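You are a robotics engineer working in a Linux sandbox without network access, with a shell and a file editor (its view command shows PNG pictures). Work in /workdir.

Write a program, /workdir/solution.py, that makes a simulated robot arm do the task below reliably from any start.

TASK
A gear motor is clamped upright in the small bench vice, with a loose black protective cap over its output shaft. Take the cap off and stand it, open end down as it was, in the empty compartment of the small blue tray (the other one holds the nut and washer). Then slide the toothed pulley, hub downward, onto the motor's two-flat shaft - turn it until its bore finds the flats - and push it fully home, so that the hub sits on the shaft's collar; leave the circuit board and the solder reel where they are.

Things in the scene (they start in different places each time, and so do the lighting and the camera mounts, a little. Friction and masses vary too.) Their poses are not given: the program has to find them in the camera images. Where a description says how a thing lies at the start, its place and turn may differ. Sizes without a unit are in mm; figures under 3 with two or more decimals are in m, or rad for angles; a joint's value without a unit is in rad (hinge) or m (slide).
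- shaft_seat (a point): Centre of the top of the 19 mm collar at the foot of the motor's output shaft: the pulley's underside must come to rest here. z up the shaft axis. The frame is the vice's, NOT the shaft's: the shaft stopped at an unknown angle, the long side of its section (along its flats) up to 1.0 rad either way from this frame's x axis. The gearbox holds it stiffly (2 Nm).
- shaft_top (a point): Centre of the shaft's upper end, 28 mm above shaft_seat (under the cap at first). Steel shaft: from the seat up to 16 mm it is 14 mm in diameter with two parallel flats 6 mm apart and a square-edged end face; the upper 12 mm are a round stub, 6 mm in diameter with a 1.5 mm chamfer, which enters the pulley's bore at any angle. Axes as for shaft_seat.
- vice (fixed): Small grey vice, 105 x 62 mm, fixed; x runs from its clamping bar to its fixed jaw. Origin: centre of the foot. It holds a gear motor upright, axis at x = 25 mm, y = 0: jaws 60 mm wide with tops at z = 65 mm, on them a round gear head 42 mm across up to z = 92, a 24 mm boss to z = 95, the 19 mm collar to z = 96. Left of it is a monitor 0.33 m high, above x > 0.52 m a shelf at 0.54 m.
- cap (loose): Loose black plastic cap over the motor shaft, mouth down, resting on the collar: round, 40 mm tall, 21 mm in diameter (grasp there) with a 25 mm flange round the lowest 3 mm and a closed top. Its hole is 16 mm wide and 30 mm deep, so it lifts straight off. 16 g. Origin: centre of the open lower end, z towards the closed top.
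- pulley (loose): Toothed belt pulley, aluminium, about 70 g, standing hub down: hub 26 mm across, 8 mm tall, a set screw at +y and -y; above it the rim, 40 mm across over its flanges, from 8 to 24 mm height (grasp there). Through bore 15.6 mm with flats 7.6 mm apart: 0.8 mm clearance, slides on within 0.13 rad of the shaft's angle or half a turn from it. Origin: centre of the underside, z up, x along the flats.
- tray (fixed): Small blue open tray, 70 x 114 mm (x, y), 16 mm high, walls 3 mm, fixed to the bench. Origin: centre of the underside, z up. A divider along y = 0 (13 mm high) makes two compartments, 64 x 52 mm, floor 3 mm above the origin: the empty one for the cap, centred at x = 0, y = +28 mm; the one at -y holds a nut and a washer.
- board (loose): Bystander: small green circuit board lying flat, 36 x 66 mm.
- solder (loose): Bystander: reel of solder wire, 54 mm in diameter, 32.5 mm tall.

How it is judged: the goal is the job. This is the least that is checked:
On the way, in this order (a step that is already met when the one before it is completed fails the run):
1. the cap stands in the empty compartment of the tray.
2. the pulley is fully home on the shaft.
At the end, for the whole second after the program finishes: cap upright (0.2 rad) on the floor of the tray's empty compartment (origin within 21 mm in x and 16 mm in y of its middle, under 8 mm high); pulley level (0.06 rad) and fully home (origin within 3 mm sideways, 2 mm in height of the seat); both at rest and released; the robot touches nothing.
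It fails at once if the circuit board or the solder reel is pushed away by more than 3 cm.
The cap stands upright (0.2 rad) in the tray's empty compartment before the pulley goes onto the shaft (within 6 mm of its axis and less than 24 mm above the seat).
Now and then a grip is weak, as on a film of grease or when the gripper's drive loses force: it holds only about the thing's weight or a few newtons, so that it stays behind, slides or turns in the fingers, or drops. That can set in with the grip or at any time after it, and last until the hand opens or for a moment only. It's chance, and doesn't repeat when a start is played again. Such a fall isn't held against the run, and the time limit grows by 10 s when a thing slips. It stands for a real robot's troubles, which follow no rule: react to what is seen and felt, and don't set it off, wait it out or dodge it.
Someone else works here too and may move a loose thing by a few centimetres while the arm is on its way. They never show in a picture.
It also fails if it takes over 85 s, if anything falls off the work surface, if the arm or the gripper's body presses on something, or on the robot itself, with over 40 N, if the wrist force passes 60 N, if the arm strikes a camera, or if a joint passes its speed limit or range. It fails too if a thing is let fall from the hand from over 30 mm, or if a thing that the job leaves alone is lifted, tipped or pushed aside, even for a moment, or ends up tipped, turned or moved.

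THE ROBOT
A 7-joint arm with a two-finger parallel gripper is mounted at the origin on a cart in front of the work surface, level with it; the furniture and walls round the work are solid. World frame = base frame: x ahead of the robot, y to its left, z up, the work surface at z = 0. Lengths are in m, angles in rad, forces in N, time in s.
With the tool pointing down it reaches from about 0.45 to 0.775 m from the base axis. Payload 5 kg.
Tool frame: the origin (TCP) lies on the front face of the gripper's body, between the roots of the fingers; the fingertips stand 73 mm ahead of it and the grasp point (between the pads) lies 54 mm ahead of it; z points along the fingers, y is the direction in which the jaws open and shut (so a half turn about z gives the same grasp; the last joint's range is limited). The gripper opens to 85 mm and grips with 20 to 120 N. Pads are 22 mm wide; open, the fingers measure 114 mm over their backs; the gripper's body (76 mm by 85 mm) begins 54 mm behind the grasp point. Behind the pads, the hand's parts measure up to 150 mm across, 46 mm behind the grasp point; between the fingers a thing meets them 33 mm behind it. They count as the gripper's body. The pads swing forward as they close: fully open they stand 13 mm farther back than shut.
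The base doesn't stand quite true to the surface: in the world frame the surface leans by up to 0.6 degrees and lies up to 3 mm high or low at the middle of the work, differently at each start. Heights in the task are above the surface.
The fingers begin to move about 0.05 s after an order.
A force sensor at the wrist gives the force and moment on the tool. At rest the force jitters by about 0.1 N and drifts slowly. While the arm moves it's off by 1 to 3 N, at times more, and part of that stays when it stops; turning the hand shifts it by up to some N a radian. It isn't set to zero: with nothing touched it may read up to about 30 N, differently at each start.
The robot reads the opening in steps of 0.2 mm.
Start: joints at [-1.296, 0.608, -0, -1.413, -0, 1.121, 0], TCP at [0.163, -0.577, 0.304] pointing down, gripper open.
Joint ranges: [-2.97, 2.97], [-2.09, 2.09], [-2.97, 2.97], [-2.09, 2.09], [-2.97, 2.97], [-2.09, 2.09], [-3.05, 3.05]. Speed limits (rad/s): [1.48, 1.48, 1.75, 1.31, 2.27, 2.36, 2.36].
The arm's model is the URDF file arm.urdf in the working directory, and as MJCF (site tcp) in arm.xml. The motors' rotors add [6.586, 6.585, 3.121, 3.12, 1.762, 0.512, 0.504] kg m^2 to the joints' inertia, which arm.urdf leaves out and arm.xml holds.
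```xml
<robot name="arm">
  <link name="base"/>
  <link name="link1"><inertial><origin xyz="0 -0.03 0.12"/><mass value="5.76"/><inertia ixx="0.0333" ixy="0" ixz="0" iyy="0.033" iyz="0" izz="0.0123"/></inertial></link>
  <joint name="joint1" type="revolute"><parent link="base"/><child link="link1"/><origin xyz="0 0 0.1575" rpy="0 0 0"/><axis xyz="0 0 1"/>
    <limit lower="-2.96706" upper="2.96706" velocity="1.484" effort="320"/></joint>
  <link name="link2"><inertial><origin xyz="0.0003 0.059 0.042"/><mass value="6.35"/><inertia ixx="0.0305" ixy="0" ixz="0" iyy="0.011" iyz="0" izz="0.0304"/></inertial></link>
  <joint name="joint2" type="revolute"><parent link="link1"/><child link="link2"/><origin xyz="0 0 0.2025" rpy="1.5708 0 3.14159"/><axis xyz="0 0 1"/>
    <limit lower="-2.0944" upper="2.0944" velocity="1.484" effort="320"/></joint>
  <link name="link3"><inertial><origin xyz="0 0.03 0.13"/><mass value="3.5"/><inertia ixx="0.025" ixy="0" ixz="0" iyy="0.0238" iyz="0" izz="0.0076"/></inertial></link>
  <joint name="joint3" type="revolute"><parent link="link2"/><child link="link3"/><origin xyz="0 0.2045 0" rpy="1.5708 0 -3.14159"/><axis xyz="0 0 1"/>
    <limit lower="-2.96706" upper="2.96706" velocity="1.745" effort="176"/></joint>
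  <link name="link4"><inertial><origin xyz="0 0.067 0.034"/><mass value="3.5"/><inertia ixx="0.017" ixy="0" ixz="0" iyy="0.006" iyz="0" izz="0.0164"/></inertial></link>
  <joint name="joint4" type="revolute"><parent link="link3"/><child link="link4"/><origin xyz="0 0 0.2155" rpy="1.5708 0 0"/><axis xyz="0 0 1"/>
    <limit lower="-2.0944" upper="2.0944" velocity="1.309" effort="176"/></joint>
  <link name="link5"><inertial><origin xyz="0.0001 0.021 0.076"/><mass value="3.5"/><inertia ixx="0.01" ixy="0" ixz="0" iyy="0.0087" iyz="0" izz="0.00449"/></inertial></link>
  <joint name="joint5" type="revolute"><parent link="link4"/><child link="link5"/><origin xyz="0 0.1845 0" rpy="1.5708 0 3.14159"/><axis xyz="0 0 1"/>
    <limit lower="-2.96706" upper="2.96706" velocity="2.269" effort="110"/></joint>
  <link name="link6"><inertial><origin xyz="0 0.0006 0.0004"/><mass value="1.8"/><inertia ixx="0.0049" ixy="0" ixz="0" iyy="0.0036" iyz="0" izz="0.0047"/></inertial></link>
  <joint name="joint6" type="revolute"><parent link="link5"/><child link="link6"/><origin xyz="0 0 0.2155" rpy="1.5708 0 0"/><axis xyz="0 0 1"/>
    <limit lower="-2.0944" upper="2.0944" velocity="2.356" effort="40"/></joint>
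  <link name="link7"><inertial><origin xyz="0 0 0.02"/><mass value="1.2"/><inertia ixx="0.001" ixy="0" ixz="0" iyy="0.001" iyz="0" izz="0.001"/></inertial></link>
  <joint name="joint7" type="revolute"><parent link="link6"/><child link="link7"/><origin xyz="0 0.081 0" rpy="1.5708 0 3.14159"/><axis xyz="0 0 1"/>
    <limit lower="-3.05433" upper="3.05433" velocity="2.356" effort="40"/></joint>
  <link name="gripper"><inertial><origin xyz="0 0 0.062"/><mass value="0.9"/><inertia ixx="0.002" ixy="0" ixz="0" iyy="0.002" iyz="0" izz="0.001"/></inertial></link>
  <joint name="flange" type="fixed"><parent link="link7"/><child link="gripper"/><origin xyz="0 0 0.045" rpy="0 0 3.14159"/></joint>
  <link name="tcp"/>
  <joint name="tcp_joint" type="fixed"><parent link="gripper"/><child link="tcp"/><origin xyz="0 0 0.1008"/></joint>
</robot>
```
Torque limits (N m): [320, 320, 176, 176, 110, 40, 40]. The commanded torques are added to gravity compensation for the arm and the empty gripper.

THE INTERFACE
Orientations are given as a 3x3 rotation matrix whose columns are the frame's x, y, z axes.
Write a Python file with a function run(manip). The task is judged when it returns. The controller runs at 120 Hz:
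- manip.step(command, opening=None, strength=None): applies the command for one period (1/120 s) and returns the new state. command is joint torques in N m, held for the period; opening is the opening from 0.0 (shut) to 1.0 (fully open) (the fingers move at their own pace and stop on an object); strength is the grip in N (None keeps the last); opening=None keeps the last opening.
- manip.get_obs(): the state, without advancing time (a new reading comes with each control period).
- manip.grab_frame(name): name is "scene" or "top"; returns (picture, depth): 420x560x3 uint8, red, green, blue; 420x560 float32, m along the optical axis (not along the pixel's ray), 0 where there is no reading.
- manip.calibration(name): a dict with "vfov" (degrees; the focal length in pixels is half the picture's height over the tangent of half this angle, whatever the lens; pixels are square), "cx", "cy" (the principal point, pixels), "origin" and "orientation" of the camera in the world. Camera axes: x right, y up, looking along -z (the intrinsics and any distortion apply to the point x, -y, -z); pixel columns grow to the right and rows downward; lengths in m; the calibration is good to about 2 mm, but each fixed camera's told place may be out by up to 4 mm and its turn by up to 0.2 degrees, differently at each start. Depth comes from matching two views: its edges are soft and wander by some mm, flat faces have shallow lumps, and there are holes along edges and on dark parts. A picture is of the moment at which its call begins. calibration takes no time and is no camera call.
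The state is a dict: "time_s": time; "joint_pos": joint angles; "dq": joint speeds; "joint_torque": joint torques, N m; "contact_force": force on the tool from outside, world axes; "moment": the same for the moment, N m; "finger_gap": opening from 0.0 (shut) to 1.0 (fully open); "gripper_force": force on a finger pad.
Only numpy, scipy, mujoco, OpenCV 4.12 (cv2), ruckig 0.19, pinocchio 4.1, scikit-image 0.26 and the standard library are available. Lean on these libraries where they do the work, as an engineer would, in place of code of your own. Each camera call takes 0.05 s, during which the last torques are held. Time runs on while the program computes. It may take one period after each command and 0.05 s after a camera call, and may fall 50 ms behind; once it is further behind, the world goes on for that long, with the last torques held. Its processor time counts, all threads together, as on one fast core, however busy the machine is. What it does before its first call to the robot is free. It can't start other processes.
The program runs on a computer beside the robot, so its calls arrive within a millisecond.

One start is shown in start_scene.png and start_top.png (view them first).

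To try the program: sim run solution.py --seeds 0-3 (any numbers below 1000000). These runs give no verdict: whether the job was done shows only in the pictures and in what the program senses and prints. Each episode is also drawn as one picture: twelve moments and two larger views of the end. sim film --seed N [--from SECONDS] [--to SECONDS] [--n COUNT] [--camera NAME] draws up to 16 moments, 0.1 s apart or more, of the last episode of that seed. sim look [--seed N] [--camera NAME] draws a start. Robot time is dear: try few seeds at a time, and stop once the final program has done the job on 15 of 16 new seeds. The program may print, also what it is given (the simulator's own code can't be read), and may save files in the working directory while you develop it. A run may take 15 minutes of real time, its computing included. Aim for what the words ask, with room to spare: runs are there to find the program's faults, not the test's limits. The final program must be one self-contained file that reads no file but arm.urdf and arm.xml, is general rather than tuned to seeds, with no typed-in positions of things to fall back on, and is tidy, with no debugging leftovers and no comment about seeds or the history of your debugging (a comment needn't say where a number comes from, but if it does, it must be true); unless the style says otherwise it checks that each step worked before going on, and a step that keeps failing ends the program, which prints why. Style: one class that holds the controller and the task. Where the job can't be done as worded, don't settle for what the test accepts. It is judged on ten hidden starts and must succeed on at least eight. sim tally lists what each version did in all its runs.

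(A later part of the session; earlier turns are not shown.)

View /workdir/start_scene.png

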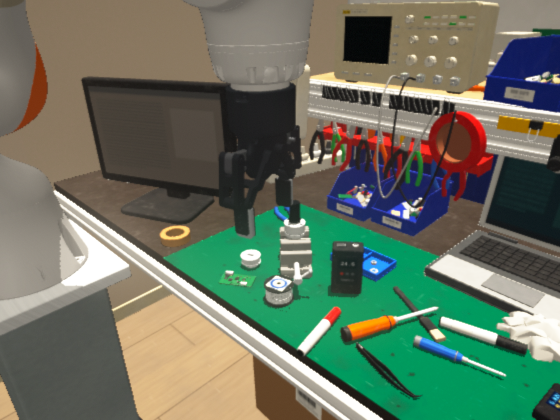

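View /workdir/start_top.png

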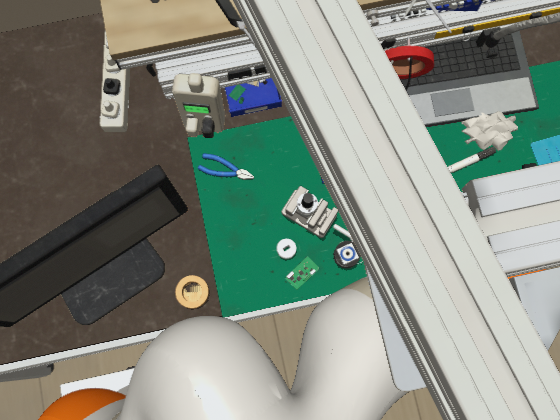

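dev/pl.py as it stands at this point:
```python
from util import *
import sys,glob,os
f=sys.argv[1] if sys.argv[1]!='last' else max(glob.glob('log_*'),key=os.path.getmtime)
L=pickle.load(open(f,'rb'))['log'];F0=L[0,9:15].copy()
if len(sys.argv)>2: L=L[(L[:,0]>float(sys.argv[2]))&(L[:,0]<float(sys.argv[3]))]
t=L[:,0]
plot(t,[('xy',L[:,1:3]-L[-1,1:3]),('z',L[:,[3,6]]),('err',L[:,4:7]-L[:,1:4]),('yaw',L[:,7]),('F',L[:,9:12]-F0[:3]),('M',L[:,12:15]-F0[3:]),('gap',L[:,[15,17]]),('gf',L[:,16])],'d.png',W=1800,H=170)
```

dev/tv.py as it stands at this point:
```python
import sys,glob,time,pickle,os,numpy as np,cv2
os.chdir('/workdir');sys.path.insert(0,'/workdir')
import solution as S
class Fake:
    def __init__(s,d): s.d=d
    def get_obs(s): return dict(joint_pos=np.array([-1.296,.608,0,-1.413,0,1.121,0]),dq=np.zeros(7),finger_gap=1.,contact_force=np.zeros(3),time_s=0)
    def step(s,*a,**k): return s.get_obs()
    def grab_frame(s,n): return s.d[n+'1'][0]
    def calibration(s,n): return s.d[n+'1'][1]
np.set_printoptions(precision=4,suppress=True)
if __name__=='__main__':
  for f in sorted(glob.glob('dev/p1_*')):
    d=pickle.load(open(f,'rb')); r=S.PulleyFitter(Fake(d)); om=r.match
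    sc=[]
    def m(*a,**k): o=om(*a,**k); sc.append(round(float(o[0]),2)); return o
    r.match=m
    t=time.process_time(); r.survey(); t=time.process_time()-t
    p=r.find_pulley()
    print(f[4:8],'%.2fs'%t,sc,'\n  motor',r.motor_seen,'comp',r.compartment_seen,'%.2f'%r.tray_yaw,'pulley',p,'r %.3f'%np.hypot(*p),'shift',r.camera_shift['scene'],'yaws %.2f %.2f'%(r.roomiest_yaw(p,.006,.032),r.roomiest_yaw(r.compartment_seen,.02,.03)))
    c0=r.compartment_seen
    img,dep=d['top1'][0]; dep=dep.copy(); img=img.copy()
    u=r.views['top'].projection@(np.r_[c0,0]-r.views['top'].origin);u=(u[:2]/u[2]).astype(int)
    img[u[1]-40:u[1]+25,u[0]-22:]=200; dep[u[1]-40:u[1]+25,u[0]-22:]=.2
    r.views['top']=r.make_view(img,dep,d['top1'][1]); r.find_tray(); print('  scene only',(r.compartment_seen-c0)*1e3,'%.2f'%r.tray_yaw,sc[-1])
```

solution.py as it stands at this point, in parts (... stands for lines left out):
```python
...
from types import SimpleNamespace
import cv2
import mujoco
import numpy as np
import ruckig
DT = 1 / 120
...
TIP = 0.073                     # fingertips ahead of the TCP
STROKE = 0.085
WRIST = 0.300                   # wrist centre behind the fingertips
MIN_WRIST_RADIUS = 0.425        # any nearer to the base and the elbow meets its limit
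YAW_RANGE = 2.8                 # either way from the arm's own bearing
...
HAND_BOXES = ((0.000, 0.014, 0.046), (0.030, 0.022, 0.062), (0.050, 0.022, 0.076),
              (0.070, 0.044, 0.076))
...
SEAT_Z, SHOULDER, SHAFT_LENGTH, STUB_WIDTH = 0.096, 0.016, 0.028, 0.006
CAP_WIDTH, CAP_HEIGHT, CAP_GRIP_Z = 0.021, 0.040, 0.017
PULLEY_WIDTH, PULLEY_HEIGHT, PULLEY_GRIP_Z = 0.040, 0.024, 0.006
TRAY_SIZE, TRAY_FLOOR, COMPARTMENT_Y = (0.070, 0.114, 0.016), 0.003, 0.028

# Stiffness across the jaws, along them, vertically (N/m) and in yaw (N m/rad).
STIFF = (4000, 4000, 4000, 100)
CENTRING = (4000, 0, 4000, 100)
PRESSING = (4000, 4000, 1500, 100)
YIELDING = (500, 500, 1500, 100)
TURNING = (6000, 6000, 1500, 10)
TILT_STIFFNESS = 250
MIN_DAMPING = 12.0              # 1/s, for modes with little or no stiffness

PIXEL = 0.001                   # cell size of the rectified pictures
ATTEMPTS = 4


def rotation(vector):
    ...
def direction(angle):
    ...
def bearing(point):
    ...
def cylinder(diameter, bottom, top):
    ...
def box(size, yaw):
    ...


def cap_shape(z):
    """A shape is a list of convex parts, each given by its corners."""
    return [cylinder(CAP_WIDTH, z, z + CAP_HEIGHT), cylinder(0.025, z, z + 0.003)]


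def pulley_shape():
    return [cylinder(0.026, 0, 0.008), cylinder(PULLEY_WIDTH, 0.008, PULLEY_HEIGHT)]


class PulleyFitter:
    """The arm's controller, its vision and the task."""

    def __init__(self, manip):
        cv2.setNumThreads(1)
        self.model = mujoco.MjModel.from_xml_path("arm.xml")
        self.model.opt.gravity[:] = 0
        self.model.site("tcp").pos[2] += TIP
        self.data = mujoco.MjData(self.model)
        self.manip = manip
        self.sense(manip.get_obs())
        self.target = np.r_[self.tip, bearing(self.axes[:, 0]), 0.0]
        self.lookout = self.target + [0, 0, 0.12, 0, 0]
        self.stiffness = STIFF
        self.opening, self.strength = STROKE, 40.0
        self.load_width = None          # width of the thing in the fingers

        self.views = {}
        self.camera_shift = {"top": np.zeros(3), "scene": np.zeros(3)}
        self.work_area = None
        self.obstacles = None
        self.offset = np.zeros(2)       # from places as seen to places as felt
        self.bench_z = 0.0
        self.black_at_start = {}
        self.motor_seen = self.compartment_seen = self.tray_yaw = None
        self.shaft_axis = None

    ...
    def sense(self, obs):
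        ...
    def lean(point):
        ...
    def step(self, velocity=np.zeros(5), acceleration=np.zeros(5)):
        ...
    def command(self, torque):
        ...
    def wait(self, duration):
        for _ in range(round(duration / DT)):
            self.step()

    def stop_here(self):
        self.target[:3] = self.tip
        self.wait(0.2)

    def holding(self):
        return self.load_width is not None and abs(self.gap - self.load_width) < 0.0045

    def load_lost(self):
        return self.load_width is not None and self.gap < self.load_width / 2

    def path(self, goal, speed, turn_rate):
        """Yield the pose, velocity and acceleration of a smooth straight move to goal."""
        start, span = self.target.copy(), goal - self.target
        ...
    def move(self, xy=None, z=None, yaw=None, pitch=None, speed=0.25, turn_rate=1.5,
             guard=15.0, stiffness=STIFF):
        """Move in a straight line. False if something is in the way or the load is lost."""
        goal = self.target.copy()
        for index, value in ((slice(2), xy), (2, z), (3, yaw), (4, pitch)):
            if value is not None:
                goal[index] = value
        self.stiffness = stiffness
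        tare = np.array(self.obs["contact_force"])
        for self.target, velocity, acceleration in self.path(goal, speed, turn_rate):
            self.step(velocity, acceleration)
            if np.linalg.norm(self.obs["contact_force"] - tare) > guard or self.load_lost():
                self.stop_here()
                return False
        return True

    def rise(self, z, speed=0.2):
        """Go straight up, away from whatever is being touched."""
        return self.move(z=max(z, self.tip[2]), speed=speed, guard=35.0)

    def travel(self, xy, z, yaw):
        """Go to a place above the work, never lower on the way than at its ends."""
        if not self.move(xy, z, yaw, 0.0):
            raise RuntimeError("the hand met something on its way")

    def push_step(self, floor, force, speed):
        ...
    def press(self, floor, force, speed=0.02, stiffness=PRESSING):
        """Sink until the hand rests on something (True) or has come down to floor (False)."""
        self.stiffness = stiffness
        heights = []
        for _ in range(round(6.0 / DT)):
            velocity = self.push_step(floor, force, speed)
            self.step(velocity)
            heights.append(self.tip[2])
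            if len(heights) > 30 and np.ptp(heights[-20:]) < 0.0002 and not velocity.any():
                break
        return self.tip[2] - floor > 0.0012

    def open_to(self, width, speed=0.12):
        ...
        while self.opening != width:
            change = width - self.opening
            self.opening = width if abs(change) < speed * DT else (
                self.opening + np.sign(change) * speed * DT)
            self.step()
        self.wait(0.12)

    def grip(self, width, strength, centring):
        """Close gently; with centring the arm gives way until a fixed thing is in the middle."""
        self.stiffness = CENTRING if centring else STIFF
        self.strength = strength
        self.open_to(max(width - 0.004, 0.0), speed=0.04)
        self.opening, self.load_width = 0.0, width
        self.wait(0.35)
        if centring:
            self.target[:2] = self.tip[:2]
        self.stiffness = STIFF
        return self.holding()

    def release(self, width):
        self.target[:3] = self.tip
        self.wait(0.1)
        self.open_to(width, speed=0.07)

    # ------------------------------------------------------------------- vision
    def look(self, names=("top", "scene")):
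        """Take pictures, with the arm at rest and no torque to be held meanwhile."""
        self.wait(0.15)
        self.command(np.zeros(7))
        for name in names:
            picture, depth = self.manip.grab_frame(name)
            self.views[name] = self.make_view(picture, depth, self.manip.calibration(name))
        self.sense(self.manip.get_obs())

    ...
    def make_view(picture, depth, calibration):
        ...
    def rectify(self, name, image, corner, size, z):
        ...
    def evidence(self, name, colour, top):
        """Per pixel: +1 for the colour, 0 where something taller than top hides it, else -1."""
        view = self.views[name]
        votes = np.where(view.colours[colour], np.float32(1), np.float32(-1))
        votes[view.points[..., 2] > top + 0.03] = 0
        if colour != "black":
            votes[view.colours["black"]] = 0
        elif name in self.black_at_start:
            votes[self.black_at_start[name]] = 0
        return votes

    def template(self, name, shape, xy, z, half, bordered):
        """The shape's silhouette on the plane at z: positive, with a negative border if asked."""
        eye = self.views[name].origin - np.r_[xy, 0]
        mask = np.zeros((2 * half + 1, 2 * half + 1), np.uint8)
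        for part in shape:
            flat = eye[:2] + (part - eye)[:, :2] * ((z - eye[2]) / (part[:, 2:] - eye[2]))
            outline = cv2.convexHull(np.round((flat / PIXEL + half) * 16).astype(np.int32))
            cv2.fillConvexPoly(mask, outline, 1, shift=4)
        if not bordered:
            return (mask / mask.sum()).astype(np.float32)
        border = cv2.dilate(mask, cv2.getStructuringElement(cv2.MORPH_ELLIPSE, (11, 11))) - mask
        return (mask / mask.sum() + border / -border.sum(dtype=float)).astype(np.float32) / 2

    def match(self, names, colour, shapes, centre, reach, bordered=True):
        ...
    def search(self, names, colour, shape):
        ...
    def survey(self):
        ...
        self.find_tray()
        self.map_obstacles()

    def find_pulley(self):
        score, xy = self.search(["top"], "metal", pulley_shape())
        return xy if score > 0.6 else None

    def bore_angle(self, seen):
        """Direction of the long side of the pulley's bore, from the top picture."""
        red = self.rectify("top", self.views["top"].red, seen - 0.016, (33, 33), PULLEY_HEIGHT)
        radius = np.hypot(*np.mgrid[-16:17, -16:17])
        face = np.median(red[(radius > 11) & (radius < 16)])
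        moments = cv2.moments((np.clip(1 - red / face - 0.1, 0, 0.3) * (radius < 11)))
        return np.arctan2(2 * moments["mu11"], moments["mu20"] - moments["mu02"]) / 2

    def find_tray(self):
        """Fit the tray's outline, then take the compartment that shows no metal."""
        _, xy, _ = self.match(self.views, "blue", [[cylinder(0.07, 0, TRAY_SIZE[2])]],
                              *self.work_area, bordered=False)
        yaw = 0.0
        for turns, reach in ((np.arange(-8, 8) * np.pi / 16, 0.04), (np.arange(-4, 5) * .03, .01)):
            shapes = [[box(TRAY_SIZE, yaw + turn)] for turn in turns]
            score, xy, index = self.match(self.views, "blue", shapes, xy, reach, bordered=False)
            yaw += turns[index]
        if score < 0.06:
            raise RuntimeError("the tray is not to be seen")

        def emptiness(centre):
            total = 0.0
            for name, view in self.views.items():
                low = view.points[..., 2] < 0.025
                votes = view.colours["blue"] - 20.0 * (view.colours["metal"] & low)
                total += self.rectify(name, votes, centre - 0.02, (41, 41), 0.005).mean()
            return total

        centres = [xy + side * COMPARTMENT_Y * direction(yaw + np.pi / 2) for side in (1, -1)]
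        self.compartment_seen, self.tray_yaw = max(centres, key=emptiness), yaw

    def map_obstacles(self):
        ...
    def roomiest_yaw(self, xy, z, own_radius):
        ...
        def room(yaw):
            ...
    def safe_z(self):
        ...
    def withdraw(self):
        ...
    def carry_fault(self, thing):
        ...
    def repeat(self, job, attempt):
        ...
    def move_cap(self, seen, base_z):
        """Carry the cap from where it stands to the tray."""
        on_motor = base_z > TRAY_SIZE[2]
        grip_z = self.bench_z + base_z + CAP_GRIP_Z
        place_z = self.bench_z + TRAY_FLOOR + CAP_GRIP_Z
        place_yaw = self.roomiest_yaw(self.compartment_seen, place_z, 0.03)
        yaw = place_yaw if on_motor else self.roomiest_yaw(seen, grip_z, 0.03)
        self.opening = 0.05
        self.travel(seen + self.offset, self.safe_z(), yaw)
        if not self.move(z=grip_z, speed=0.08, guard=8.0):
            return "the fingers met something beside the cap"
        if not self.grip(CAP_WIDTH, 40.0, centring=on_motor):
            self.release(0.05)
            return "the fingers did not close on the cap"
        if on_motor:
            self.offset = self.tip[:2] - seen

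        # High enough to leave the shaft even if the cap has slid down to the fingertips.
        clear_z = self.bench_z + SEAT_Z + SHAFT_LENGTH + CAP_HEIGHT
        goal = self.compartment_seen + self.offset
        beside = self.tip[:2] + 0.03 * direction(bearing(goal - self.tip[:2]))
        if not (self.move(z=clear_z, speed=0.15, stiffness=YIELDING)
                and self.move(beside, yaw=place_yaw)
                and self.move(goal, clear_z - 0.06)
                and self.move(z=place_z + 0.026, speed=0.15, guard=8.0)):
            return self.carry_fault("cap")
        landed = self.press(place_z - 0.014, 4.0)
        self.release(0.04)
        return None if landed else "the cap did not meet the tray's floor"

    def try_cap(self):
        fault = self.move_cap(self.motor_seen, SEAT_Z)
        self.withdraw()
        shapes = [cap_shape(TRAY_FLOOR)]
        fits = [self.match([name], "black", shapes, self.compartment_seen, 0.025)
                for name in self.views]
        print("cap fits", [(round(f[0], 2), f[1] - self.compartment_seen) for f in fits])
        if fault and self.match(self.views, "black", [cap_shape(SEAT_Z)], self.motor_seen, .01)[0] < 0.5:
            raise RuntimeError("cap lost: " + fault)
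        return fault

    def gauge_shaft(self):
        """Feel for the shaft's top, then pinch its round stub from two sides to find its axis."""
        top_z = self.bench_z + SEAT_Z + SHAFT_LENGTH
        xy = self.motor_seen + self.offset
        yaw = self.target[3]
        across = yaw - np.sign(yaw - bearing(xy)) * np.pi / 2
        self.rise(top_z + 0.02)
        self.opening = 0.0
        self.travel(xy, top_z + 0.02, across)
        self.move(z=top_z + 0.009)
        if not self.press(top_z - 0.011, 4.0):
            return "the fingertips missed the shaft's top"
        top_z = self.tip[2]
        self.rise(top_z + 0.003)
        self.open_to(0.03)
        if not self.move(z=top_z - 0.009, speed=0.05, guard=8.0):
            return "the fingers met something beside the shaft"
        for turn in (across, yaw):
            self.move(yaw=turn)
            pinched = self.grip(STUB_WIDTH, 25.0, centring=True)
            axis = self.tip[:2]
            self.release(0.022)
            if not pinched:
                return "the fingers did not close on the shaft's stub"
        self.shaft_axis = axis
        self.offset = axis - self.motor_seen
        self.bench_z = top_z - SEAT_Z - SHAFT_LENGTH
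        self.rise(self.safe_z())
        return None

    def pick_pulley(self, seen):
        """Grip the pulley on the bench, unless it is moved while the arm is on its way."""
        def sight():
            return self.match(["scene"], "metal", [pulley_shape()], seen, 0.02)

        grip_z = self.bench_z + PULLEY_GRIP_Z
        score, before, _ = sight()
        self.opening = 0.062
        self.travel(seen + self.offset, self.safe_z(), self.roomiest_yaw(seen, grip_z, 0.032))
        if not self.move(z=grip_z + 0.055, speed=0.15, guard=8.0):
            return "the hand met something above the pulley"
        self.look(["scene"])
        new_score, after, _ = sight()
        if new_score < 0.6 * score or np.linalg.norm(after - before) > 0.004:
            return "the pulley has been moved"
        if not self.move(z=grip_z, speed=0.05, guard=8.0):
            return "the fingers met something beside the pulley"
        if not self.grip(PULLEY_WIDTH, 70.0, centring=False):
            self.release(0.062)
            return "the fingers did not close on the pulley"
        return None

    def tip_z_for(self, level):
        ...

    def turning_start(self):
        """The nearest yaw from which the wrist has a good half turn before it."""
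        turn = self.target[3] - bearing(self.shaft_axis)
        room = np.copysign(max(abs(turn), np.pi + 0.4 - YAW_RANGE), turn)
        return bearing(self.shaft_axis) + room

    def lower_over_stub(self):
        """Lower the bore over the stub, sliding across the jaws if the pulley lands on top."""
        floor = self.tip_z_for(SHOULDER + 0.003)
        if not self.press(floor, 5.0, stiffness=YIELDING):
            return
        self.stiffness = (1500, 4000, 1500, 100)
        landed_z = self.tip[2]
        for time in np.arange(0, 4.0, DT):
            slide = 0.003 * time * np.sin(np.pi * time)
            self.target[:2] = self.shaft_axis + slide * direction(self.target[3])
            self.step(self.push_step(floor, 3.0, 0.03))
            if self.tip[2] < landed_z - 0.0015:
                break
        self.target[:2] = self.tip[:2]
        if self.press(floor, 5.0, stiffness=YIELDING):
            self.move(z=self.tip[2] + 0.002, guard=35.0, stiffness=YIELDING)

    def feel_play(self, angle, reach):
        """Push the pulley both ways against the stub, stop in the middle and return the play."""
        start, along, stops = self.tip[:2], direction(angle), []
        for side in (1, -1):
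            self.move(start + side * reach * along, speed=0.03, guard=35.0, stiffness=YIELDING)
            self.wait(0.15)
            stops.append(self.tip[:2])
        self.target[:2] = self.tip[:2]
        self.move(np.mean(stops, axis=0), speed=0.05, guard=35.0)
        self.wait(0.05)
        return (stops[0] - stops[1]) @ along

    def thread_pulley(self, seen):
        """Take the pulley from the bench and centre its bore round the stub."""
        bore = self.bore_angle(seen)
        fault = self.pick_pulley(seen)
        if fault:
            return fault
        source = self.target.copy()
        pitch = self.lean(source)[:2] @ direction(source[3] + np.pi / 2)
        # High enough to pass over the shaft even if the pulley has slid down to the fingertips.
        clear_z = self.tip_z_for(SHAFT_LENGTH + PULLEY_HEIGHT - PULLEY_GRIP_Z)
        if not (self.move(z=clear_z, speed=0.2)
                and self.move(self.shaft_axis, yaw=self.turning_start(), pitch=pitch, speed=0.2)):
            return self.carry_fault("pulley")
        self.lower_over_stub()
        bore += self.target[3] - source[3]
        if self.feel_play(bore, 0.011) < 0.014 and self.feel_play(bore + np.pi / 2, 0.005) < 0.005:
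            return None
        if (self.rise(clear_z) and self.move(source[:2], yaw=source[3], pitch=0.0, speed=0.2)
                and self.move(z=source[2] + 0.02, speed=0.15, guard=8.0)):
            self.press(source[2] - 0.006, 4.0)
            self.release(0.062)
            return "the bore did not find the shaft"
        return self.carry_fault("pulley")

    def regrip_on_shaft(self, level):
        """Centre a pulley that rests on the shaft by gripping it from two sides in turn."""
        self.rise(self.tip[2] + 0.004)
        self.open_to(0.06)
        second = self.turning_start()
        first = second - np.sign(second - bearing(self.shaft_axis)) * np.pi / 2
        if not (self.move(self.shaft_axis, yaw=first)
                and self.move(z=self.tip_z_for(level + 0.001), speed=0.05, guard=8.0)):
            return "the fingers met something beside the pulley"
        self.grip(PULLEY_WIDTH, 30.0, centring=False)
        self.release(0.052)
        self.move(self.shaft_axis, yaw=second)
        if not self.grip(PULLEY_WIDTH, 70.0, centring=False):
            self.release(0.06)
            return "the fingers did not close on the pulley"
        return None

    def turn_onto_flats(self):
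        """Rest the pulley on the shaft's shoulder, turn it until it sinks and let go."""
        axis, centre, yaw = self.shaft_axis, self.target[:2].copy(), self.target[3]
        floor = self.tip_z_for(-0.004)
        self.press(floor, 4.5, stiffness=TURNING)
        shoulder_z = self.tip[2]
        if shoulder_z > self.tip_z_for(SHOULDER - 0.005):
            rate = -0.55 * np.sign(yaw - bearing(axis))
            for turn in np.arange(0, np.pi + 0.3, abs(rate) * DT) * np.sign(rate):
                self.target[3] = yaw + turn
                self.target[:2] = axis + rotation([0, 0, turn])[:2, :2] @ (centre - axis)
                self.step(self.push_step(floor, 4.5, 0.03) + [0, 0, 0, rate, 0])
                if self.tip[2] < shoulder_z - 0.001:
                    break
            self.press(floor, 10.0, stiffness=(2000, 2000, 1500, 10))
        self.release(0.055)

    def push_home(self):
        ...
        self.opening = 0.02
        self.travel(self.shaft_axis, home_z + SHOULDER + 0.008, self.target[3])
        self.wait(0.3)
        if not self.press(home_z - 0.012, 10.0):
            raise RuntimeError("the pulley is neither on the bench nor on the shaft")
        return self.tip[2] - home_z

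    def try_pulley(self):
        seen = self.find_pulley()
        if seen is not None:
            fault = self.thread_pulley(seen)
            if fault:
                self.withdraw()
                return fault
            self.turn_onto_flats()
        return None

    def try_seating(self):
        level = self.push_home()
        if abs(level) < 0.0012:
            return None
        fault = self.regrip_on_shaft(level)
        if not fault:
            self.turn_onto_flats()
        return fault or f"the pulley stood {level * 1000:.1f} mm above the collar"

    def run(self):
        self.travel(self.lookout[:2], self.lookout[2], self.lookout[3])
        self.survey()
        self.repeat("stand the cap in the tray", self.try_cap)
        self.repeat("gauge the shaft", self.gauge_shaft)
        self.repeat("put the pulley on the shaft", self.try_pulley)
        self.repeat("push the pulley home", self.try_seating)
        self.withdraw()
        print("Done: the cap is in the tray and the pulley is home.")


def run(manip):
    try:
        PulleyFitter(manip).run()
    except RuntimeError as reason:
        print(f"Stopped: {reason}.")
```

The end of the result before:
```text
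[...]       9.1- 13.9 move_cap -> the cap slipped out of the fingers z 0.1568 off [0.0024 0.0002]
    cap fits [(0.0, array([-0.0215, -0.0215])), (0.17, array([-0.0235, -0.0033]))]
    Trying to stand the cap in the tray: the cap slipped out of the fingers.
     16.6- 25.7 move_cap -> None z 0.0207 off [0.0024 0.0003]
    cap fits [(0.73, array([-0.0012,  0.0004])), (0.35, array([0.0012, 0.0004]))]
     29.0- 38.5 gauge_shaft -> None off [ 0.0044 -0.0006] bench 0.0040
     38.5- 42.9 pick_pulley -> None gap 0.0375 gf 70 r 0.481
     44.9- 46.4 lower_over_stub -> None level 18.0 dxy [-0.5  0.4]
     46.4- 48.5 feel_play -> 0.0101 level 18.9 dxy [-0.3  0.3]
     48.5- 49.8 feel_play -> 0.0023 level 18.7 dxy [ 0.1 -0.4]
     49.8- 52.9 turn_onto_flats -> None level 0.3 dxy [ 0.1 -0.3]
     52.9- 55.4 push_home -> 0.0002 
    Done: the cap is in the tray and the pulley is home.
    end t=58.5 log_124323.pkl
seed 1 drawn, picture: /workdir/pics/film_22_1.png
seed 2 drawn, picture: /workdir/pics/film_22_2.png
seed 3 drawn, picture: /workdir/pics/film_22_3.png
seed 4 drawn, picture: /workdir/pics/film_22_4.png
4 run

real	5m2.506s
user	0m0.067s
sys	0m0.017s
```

```bash
cd /workdir/dev; python pl.py log_124323.pkl 3.5 22; mv d.png o.png; python pl.py log_100547.pkl 34 38.6
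```

View /workdir/dev/o.png

View /workdir/dev/d.png

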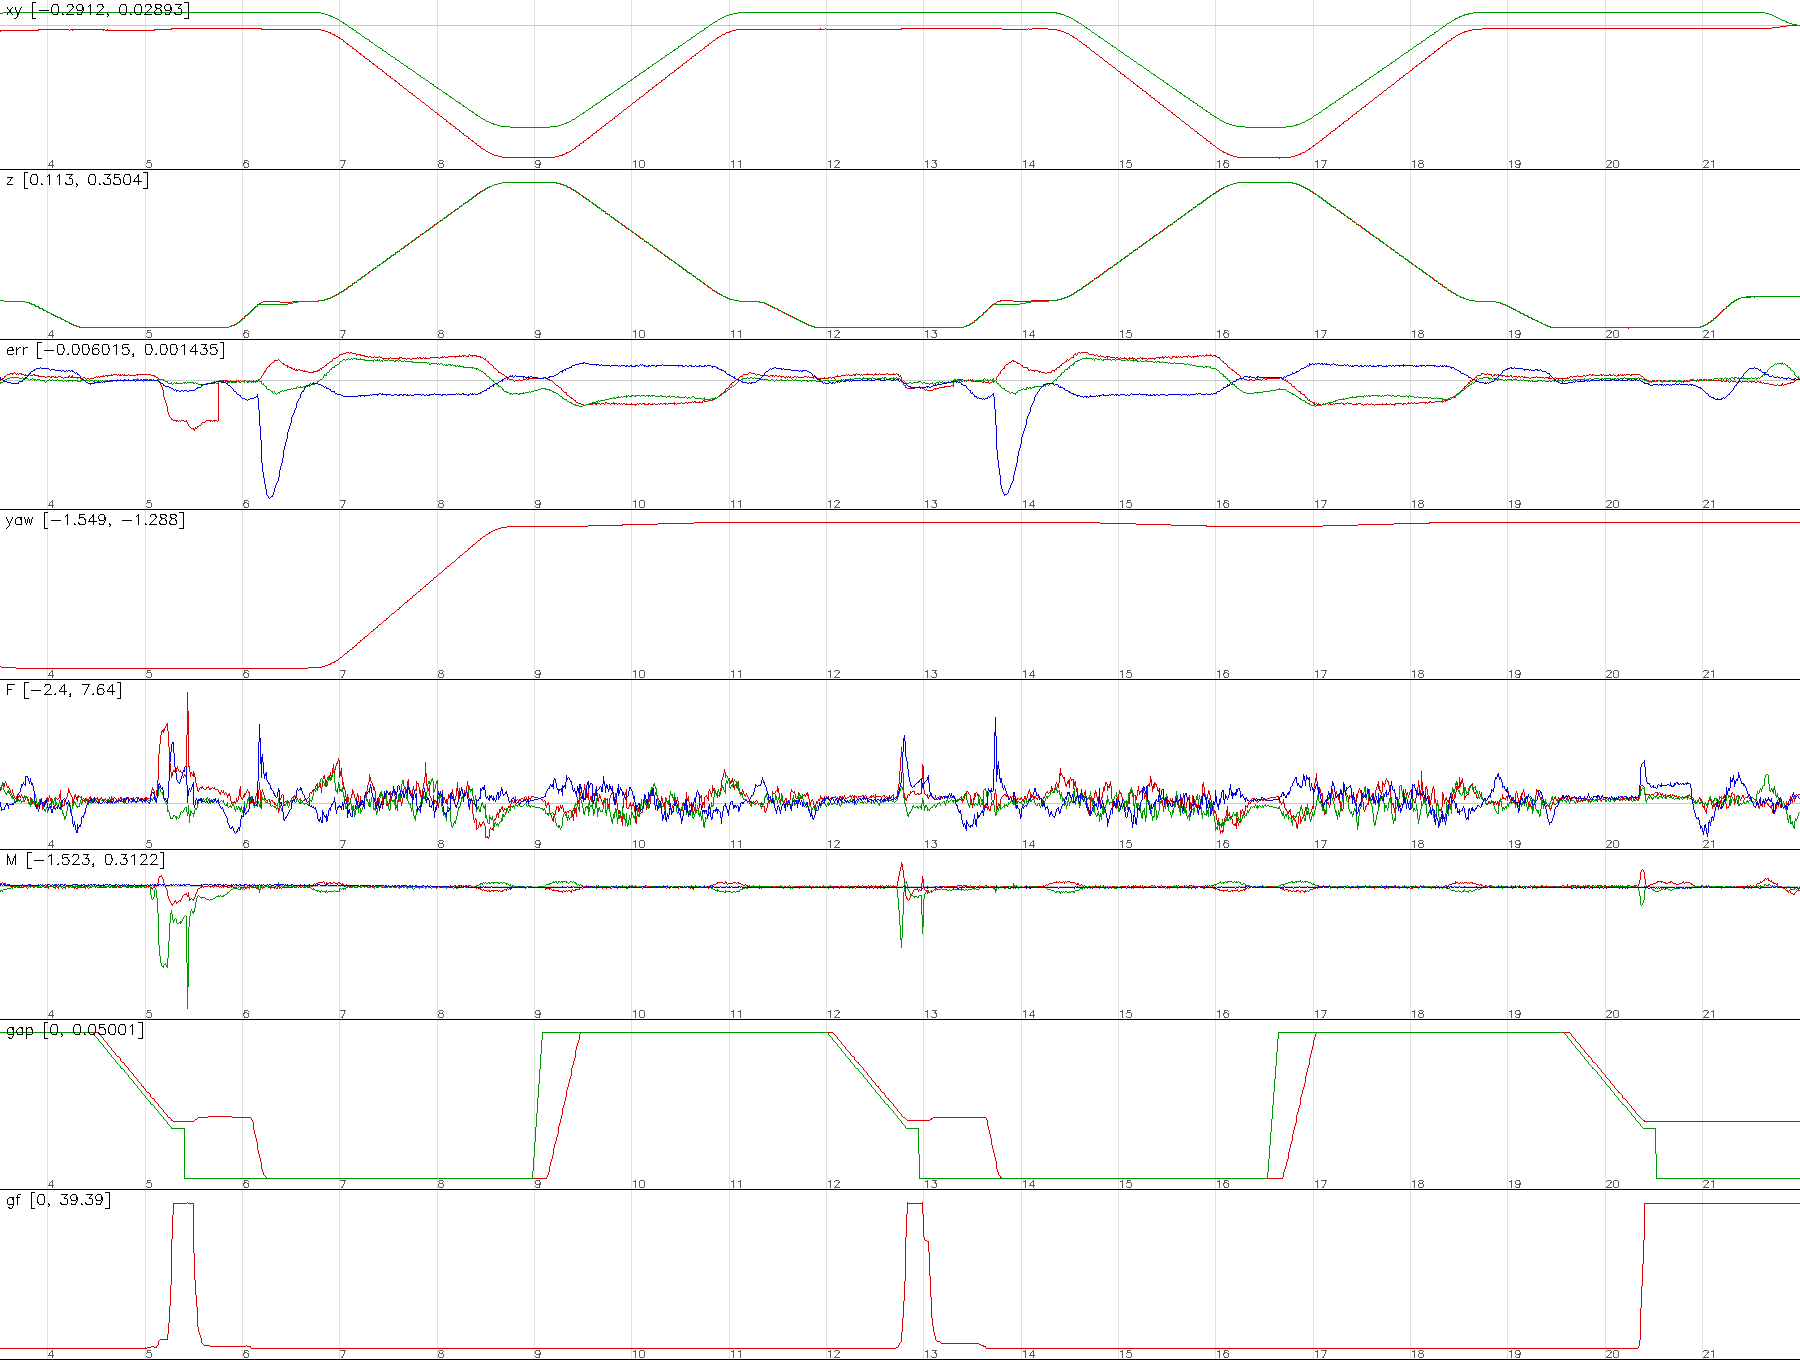

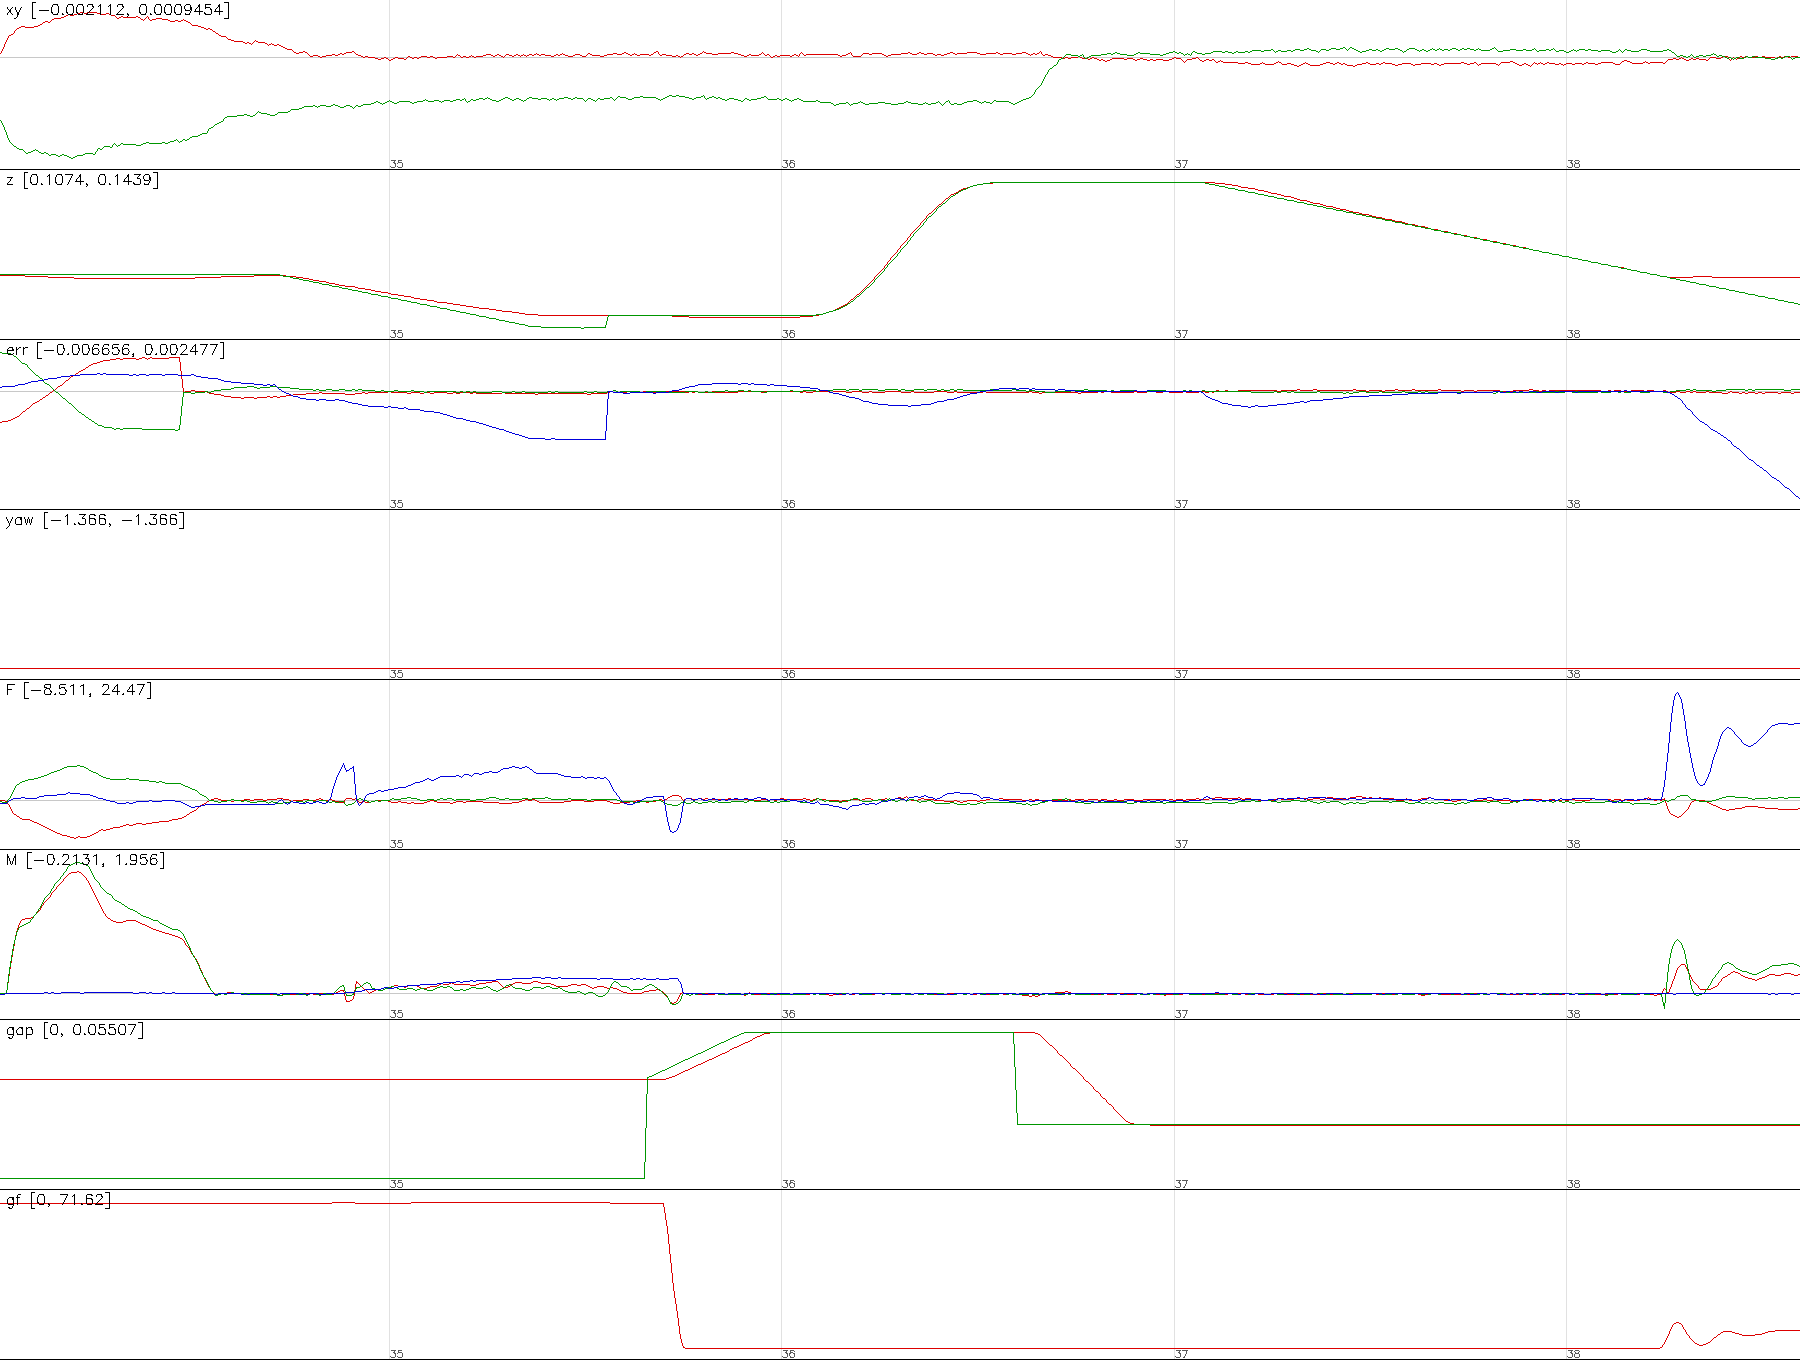

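```bash
cd /workdir; python - <<'E'
s=open('solution.py').read()
def rep(a,b):
    global s
    assert s.count(a)==1,a
    s=s.replace(a,b)
def between(a,b,new):
    global s
    i=s.index(a);j=s.index(b,i);s=s[:i]+new+s[j:]
rep("TURNING = (6000, 6000, 1500, 10)\n","TURNING = (6000, 6000, 1500, 10)\nSLIDING = (1500, 1500, 1500, 1)\n")
between("    def holding(self)","    def load_lost",'''    def grip_weak(self):
        return self.load_width is not None and self.obs["gripper_force"] < 0.4 * self.strength

''')
rep('''guard=15.0, stiffness=STIFF):
        """Move in a straight line. False if something is in the way or the load is lost."""''','''guard=15.0, stiffness=STIFF, give_up=None):
        """Move in a straight line. False if something is in the way or give_up() says so."""
        give_up = give_up or self.load_lost''')
rep("> guard or self.load_lost():","> guard or give_up():")
between("    def rise(self","    def travel",'''    def rise(self, z):
        """Go straight up, away from whatever is being touched."""
        self.move(z=max(z, self.tip[2]), speed=0.2, guard=35.0)

''')
between("    def grip(self","    def release",'''    def grip(self, width, strength, centring=False):
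        """Close gently on a thing of this width, afresh if the grip is weak. True if it holds.

        With centring the arm gives way until a fixed thing is midway between the fingers.
        """
        self.strength = strength
        for _ in range(ATTEMPTS):
            self.stiffness = CENTRING if centring else STIFF
            self.open_to(width - 0.004, speed=0.04)
            self.opening, self.load_width = 0.0, width
            self.wait(0.35)
            if centring:
                self.target[:2] = self.tip[:2]
            self.stiffness = STIFF
            fits = width - 0.0045 < self.gap < width + 0.0015
            if fits and not self.grip_weak():
                return True
            self.release(width + 0.02)
            if not fits:
                break
            print("The grip is weak: gripping again.")
        return False

    def lift(self, z, stiffness=STIFF):
        """Lift the load; if the grip fails on the way, put it back and return False."""
        start_z, width = self.tip[2], self.load_width
        if self.move(z=z, speed=0.2, stiffness=stiffness, give_up=self.grip_weak):
            return True
        if not self.load_lost():
            self.set_down(start_z, width, stiffness[:2] + PRESSING[2:])
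        return False

    def set_down(self, z, width, stiffness=PRESSING):
        """Lower the load until it lands, with the fingertips near z, and let go. True if it did."""
        if self.tip[2] > z + 0.026:
            self.move(z=z + 0.026, speed=0.15, guard=8.0)
        landed = not self.load_lost() and self.press(z - 0.012, 4.0, stiffness=stiffness)
        self.release(width + 0.02)
        return landed

''')
rep('''            if len(heights) > 30 and np.ptp(heights[-20:]) < 0.0002 and not velocity.any():
                break
''','''            at_rest = len(heights) > 30 and np.ptp(heights[-20:]) < 0.0002 and not velocity.any()
            if at_rest or self.load_lost():
                break
''')
rep('''            self.views[name] = self.make_view(picture, depth, self.manip.calibration(name))
''','''            view = self.views[name] = self.make_view(picture, depth, self.manip.calibration(name))
            black = view.colours["black"]
            known = self.black_at_start.setdefault(
                name, cv2.dilate(black.astype(np.uint8), np.ones((3, 3))) > 0)
            view.colours["newly black"] = black & ~known
''')
between('''        votes = np.where(view.colours[colour]''',"    def template",'''        votes = np.where(view.colours["black"], np.float32(0), np.float32(-1))
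        votes[view.colours[colour]] = 1
        votes[view.points[..., 2] > top + 0.03] = 0
        return votes

''')
rep('''"""Per pixel: +1 for the colour, 0 where something taller than top hides it, else -1."""''','''"""Per pixel: +1 for the colour, 0 where a black or taller thing may hide it, else -1."""''')
rep('''def pulley_shape():
    return [cylinder(0.026, 0, 0.008), cylinder(PULLEY_WIDTH, 0.008, PULLEY_HEIGHT)]
''','''def lying_cap_shape(yaw):
    body = cylinder(0.022, -CAP_HEIGHT / 2, CAP_HEIGHT / 2)
    return [body @ (rotation([0, 0, yaw]) @ rotation([0, np.pi / 2, 0])).T + [0, 0, 0.012]]


def pulley_shape():
    return [cylinder(0.026, 0, 0.008), cylinder(PULLEY_WIDTH, 0.008, PULLEY_HEIGHT)]


def upturned_pulley_shape():
    return [part * [1, 1, -1] + [0, 0, PULLEY_HEIGHT] for part in pulley_shape()]
''')
rep('''    def bore_angle(self''','''    def find_cap(self):
        """Where the cap stands now: (xy as seen, height of its mouth)."""
        if self.match(self.views, "black", [cap_shape(SEAT_Z)], self.motor_seen, 0.006)[0] > 0.45:
            return self.motor_seen, SEAT_Z
        _, xy, _ = self.match(self.views, "newly black", [[cylinder(0.02, 0, 0.025)]],
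                              *self.work_area, bordered=False)
        shapes = [cap_shape(0.0)] + [lying_cap_shape(yaw) for yaw in np.arange(12) * np.pi / 12]
        score, xy, index = self.match(self.views, "newly black", shapes, xy, 0.025)
        if score < 0.3:
            raise RuntimeError("the cap has fallen out of sight")
        if index > 0:
            raise RuntimeError("the cap has fallen on its side")
        return xy, 0.0

    def cap_seen_missing(self):
        """Whether a camera sees bare tray where the cap should stand."""
        return any(self.match([name], "newly black", [cap_shape(TRAY_FLOOR)], self.compartment_seen,
                              0.012, bordered=False)[0] < -0.4 for name in self.views)

    def bore_angle(self''')
rep("        self.motor_seen = self.compartment_seen = self.tray_yaw = None\n","        self.motor_seen = self.compartment_seen = None\n")
rep("self.compartment_seen, self.tray_yaw = max(centres, key=emptiness), yaw","self.compartment_seen = max(centres, key=emptiness)")
between('''        if not self.grip(CAP_WIDTH''',"    def gauge_shaft",'''        if not self.grip(CAP_WIDTH, 40.0, centring=on_motor):
            return "the fingers did not get a hold of the cap"
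        if on_motor:
            self.offset = self.tip[:2] - seen

        # High enough to leave the shaft even if the cap has slid down to the fingertips.
        clear_z = self.bench_z + SEAT_Z + SHAFT_LENGTH + CAP_HEIGHT
        if not self.lift(clear_z, YIELDING):
            return "the grip on the cap failed while lifting"
        goal = self.compartment_seen + self.offset
        beside = self.tip[:2] + 0.03 * direction(bearing(goal - self.tip[:2]))
        if not (self.move(beside, yaw=place_yaw) and self.move(goal, clear_z - 0.06 * on_motor)):
            return self.carry_fault("cap")
        if not self.set_down(place_z, CAP_WIDTH):
            return "the cap did not meet the tray's floor"
        return None if self.feel_cap_standing() else "the cap does not stand in the tray"

    def feel_cap_standing(self):
        """Touch the top of the cap that has just been let go."""
        top_z = self.bench_z + TRAY_FLOOR + CAP_HEIGHT
        self.rise(top_z + 0.01)
        self.open_to(0.0)
        self.press(top_z - 0.01, 2.5, speed=0.015)
        standing = abs(self.tip[2] - top_z) < 0.007
        self.rise(self.safe_z())
        return standing

    def try_cap(self):
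        fault = self.move_cap(*self.find_cap())
        if fault:
            self.withdraw()
        return fault

''')
rep('''            pinched = self.grip(STUB_WIDTH, 25.0, centring=True)
            axis = self.tip[:2]
            self.release(0.022)
            if not pinched:
                return "the fingers did not close on the shaft's stub"
''','''            if not self.grip(STUB_WIDTH, 25.0, centring=True):
                return "the fingers did not close on the shaft's stub"
            axis = self.tip[:2]
            self.release(0.022)
''')
rep('''        if not self.grip(PULLEY_WIDTH, 70.0, centring=False):
            self.release(0.062)
            return "the fingers did not close on the pulley"
''','''        if not self.grip(PULLEY_WIDTH, 70.0):
            return "the fingers did not get a hold of the pulley"
''')
between("    def lower_over_stub","    def feel_play",'''    def lower_over_stub(self):
        """Lower the bore over the stub, searching if the pulley lands on top. True if it sank."""
        floor = self.tip_z_for(SHOULDER + 0.003)
        if not self.press(floor, 5.0, stiffness=YIELDING):
            return True
        # The fingers have centred the pulley along the jaws, so the search is across them.
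        self.stiffness = (1500, 4000, 1500, 100)
        landed_z = self.tip[2]
        for time in np.arange(0, 3.0, DT):
            slide = 0.003 * time * np.sin(np.pi * time)
            self.target[:2] = self.shaft_axis + slide * direction(self.target[3])
            self.step(self.push_step(floor, 3.0, 0.03))
            if self.tip[2] < landed_z - 0.0015 or self.load_lost():
                break
        self.target[:2] = self.tip[:2]
        if not self.press(floor, 5.0, stiffness=YIELDING):
            return True
        self.move(z=self.tip[2] + 0.002, guard=35.0, stiffness=YIELDING)
        return False

''')
between("    def thread_pulley","    def regrip_on",'''    def fit_pulley(self, seen):
        """Take the pulley from the bench and leave it on the shaft, as far down as it will go."""
        bore = self.bore_angle(seen)
        fault = self.pick_pulley(seen)
        if fault:
            return fault
        source = self.target.copy()
        pitch = self.lean(source)[:2] @ direction(source[3] + np.pi / 2)
        # High enough to pass over the shaft even if the pulley has slid down to the fingertips.
        clear_z = self.tip_z_for(SHAFT_LENGTH + PULLEY_HEIGHT - PULLEY_GRIP_Z)
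        if not self.lift(clear_z):
            return "the grip on the pulley failed while lifting"
        if not self.move(self.shaft_axis, yaw=self.turning_start(), pitch=pitch, speed=0.2):
            return self.carry_fault("pulley")
        sank = self.lower_over_stub()
        if self.load_lost():
            return self.carry_fault("pulley")

        bore += self.target[3] - source[3]
        if (not self.grip_weak() and self.feel_play(bore, 0.011) < 0.013
                and self.feel_play(bore + np.pi / 2, 0.005) < 0.004):
            self.turn_onto_flats()
        elif sank:
            self.release(0.06)
        else:
            if self.lift(clear_z) and self.move(source[:2], yaw=source[3], pitch=0.0, speed=0.2):
                self.set_down(source[2], PULLEY_WIDTH)
            return "the bore did not find the shaft"
        return None

''')
rep('''        self.grip(PULLEY_WIDTH, 30.0, centring=False)
        self.release(0.052)
        self.move(self.shaft_axis, yaw=second)
        if not self.grip(PULLEY_WIDTH, 70.0, centring=False):
            self.release(0.06)
            return "the fingers did not close on the pulley"
        return None
''','''        if self.grip(PULLEY_WIDTH, 30.0):
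            self.release(0.052)
        self.move(self.shaft_axis, yaw=second)
        if not self.grip(PULLEY_WIDTH, 70.0):
            return "the fingers did not get a hold of the pulley"
        return None
''')
rep('''                if self.tip[2] < shoulder_z - 0.001:
                    break
            self.press(floor, 10.0, stiffness=(2000, 2000, 1500, 10))
''','''                if self.tip[2] < shoulder_z - 0.001 or self.grip_weak():
                    break
        if not self.grip_weak():
            self.press(floor, 12.0, stiffness=SLIDING)
        self.target[3] += (bearing(self.axes[:, 0]) - self.target[3] + np.pi) % (2 * np.pi) - np.pi
''')
between("    def try_pulley","def run(manip)",'''    def try_pulley(self):
        """Fit the pulley if it is on the bench; if it is not, try_seating will feel for it."""
        seen = self.find_pulley()
        if seen is None:
            return None
        shapes = [pulley_shape(), upturned_pulley_shape()]
        upright, upturned = (self.match(self.views, "metal", [shape], seen, 0.006)[0]
                             for shape in shapes)
        if upturned > upright:
            raise RuntimeError("the pulley has fallen hub upward")
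        fault = self.fit_pulley(seen)
        if fault:
            self.withdraw()
        return fault

    def try_seating(self):
        level = self.push_home()
        if abs(level) > 0.0012:
            print(f"The pulley stands {level * 1000:.1f} mm above the collar: turning it again.")
            fault = self.regrip_on_shaft(level)
            if fault:
                return fault
            self.turn_onto_flats()
            level = self.push_home()
        return None if abs(level) <= 0.0012 else "it does not go down to the collar"

    def run(self):
        self.travel(self.lookout[:2], self.lookout[2], self.lookout[3])
        self.survey()
        self.repeat("stand the cap in the tray", self.try_cap)
        self.repeat("gauge the shaft", self.gauge_shaft)
        self.repeat("put the pulley on the shaft", self.try_pulley)
        self.repeat("push the pulley home", self.try_seating)
        self.withdraw()
        if self.cap_seen_missing():
            self.repeat("put the cap back in the tray", self.try_cap)
        print("Done: the cap is in the tray and the pulley is home.")


''')
open('solution.py','w').write(s)
E
cat >> dev/wrap.py <<'E'
trace('feel_cap_standing',lambda s:'top %.4f'%min(l[3] for l in s.log[-200:]))
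E
cat > dev/tv2.py <<'E'
from tv import *
for f in sorted(glob.glob('dev/log_*')):
    P=pickle.load(open(f,'rb'))['pics']
    pairs=[(a,b) for a,b in zip(P,P[1:]) if a[3]['origin'][2]>1 and b[3]['origin'][2]<1]
    mk=lambda p:{'top1':((p[0][1],p[0][2]),p[0][3]),'scene1':((p[1][1],p[1][2]),p[1][3])}
    fk=Fake(mk(pairs[0])); r=S.PulleyFitter(fk); r.survey(); om=r.match; sc=[]
    def m(*a,**k): o=om(*a,**k); sc.append(round(float(o[0]),2)); return o
    r.match=m; print(f)
    for p in pairs:
        fk.d=mk(p); r.look(); sc.clear()
        try: c=r.find_cap()
        except RuntimeError as e: c=e
        a=list(sc); sc.clear(); ms=r.cap_seen_missing(); b=list(sc); sc.clear(); pl=r.find_pulley()
        if pl is not None: [r.match(r.views,'metal',[x],pl,.006) for x in (S.pulley_shape(),S.upturned_pulley_shape())]
        print('  t%.0f'%p[0][0],c,a,'missing',ms,b,'pulley',pl,sc)
E
cd dev; python tv2.py
```

```text
dev/log_100547.pkl
  t1 (array([ 0.4331, -0.3146]), 0.096) [0.76] missing True [-1.0] pulley [ 0.3893 -0.2483] [0.84, 0.87, 0.81, 0.7]
  t14 (array([ 0.4584, -0.4477]), 0.0) [0.0, 0.59, 0.58] missing False [0.28, 0.39] pulley [ 0.3893 -0.2483] [0.84, 0.86, 0.81, 0.7]
  t42 (array([ 0.4583, -0.4478]), 0.0) [0.0, 0.58, 0.59] missing False [0.29, 0.39] pulley None [0.35, 0.35]
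dev/log_112431.pkl
  t1 (array([ 0.3876, -0.3572]), 0.096) [0.79] missing True [-1.0] pulley [ 0.345  -0.2711] [0.85, 0.84, 0.81, 0.69]
  t22 (array([ 0.4895, -0.431 ]), 0.0) [0.0, 0.68, 0.65] missing False [0.5, 0.31] pulley [ 0.345  -0.2711] [0.85, 0.84, 0.81, 0.69]
  t44 (array([ 0.4894, -0.4309]), 0.0) [0.0, 0.66, 0.65] missing False [0.5, 0.32] pulley None [0.43, 0.43]
dev/log_124323.pkl
  t1 (array([ 0.4435, -0.325 ]), 0.096) [0.79] missing True [-1.0] pulley [ 0.4105 -0.2428] [0.83, 0.85, 0.79, 0.68]
  t9 (array([ 0.4435, -0.325 ]), 0.096) [0.77] missing True [-1.0] pulley [ 0.4105 -0.2428] [0.83, 0.85, 0.79, 0.68]
  t17 (array([ 0.4435, -0.325 ]), 0.096) [0.78] missing True [-1.0] pulley [ 0.4105 -0.2427] [0.83, 0.85, 0.79, 0.68]
  t29 (array([ 0.4825, -0.4614]), 0.0) [0.0, 0.5, 0.53] missing False [0.46, 0.24] pulley [ 0.4105 -0.2428] [0.83, 0.85, 0.79, 0.68]
  t58 (array([ 0.4823, -0.4612]), 0.0) [0.0, 0.5, 0.54] missing False [0.46, 0.25] pulley None [0.38, 0.37]
dev/log_125876.pkl
  t1 (array([ 0.4267, -0.3018]), 0.096) [0.81] missing True [-1.0] pulley [ 0.3705 -0.2464] [0.85, 0.85, 0.85, 0.69]
  t14 (array([ 0.4853, -0.4666]), 0.0) [0.0, 0.46, 0.51] missing False [0.46, 0.2] pulley [ 0.3705 -0.2464] [0.85, 0.85, 0.85, 0.69]
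  t43 (array([ 0.4853, -0.4666]), 0.0) [0.0, 0.47, 0.51] missing False [0.47, 0.18] pulley None [0.41, 0.41]
dev/log_96484.pkl
  t1 (array([ 0.4091, -0.3719]), 0.096) [0.79] missing True [-1.0] pulley [ 0.3601 -0.2956] [0.85, 0.84, 0.85, 0.69]
  t14 (array([ 0.4873, -0.4594]), 0.0) [0.0, 0.49, 0.53] missing False [0.5, 0.17] pulley [ 0.3601 -0.2956] [0.85, 0.84, 0.85, 0.69]
  t44 (array([ 0.4873, -0.4595]), 0.0) [0.0, 0.5, 0.52] missing False [0.5, 0.18] pulley None [0.42, 0.42]
```

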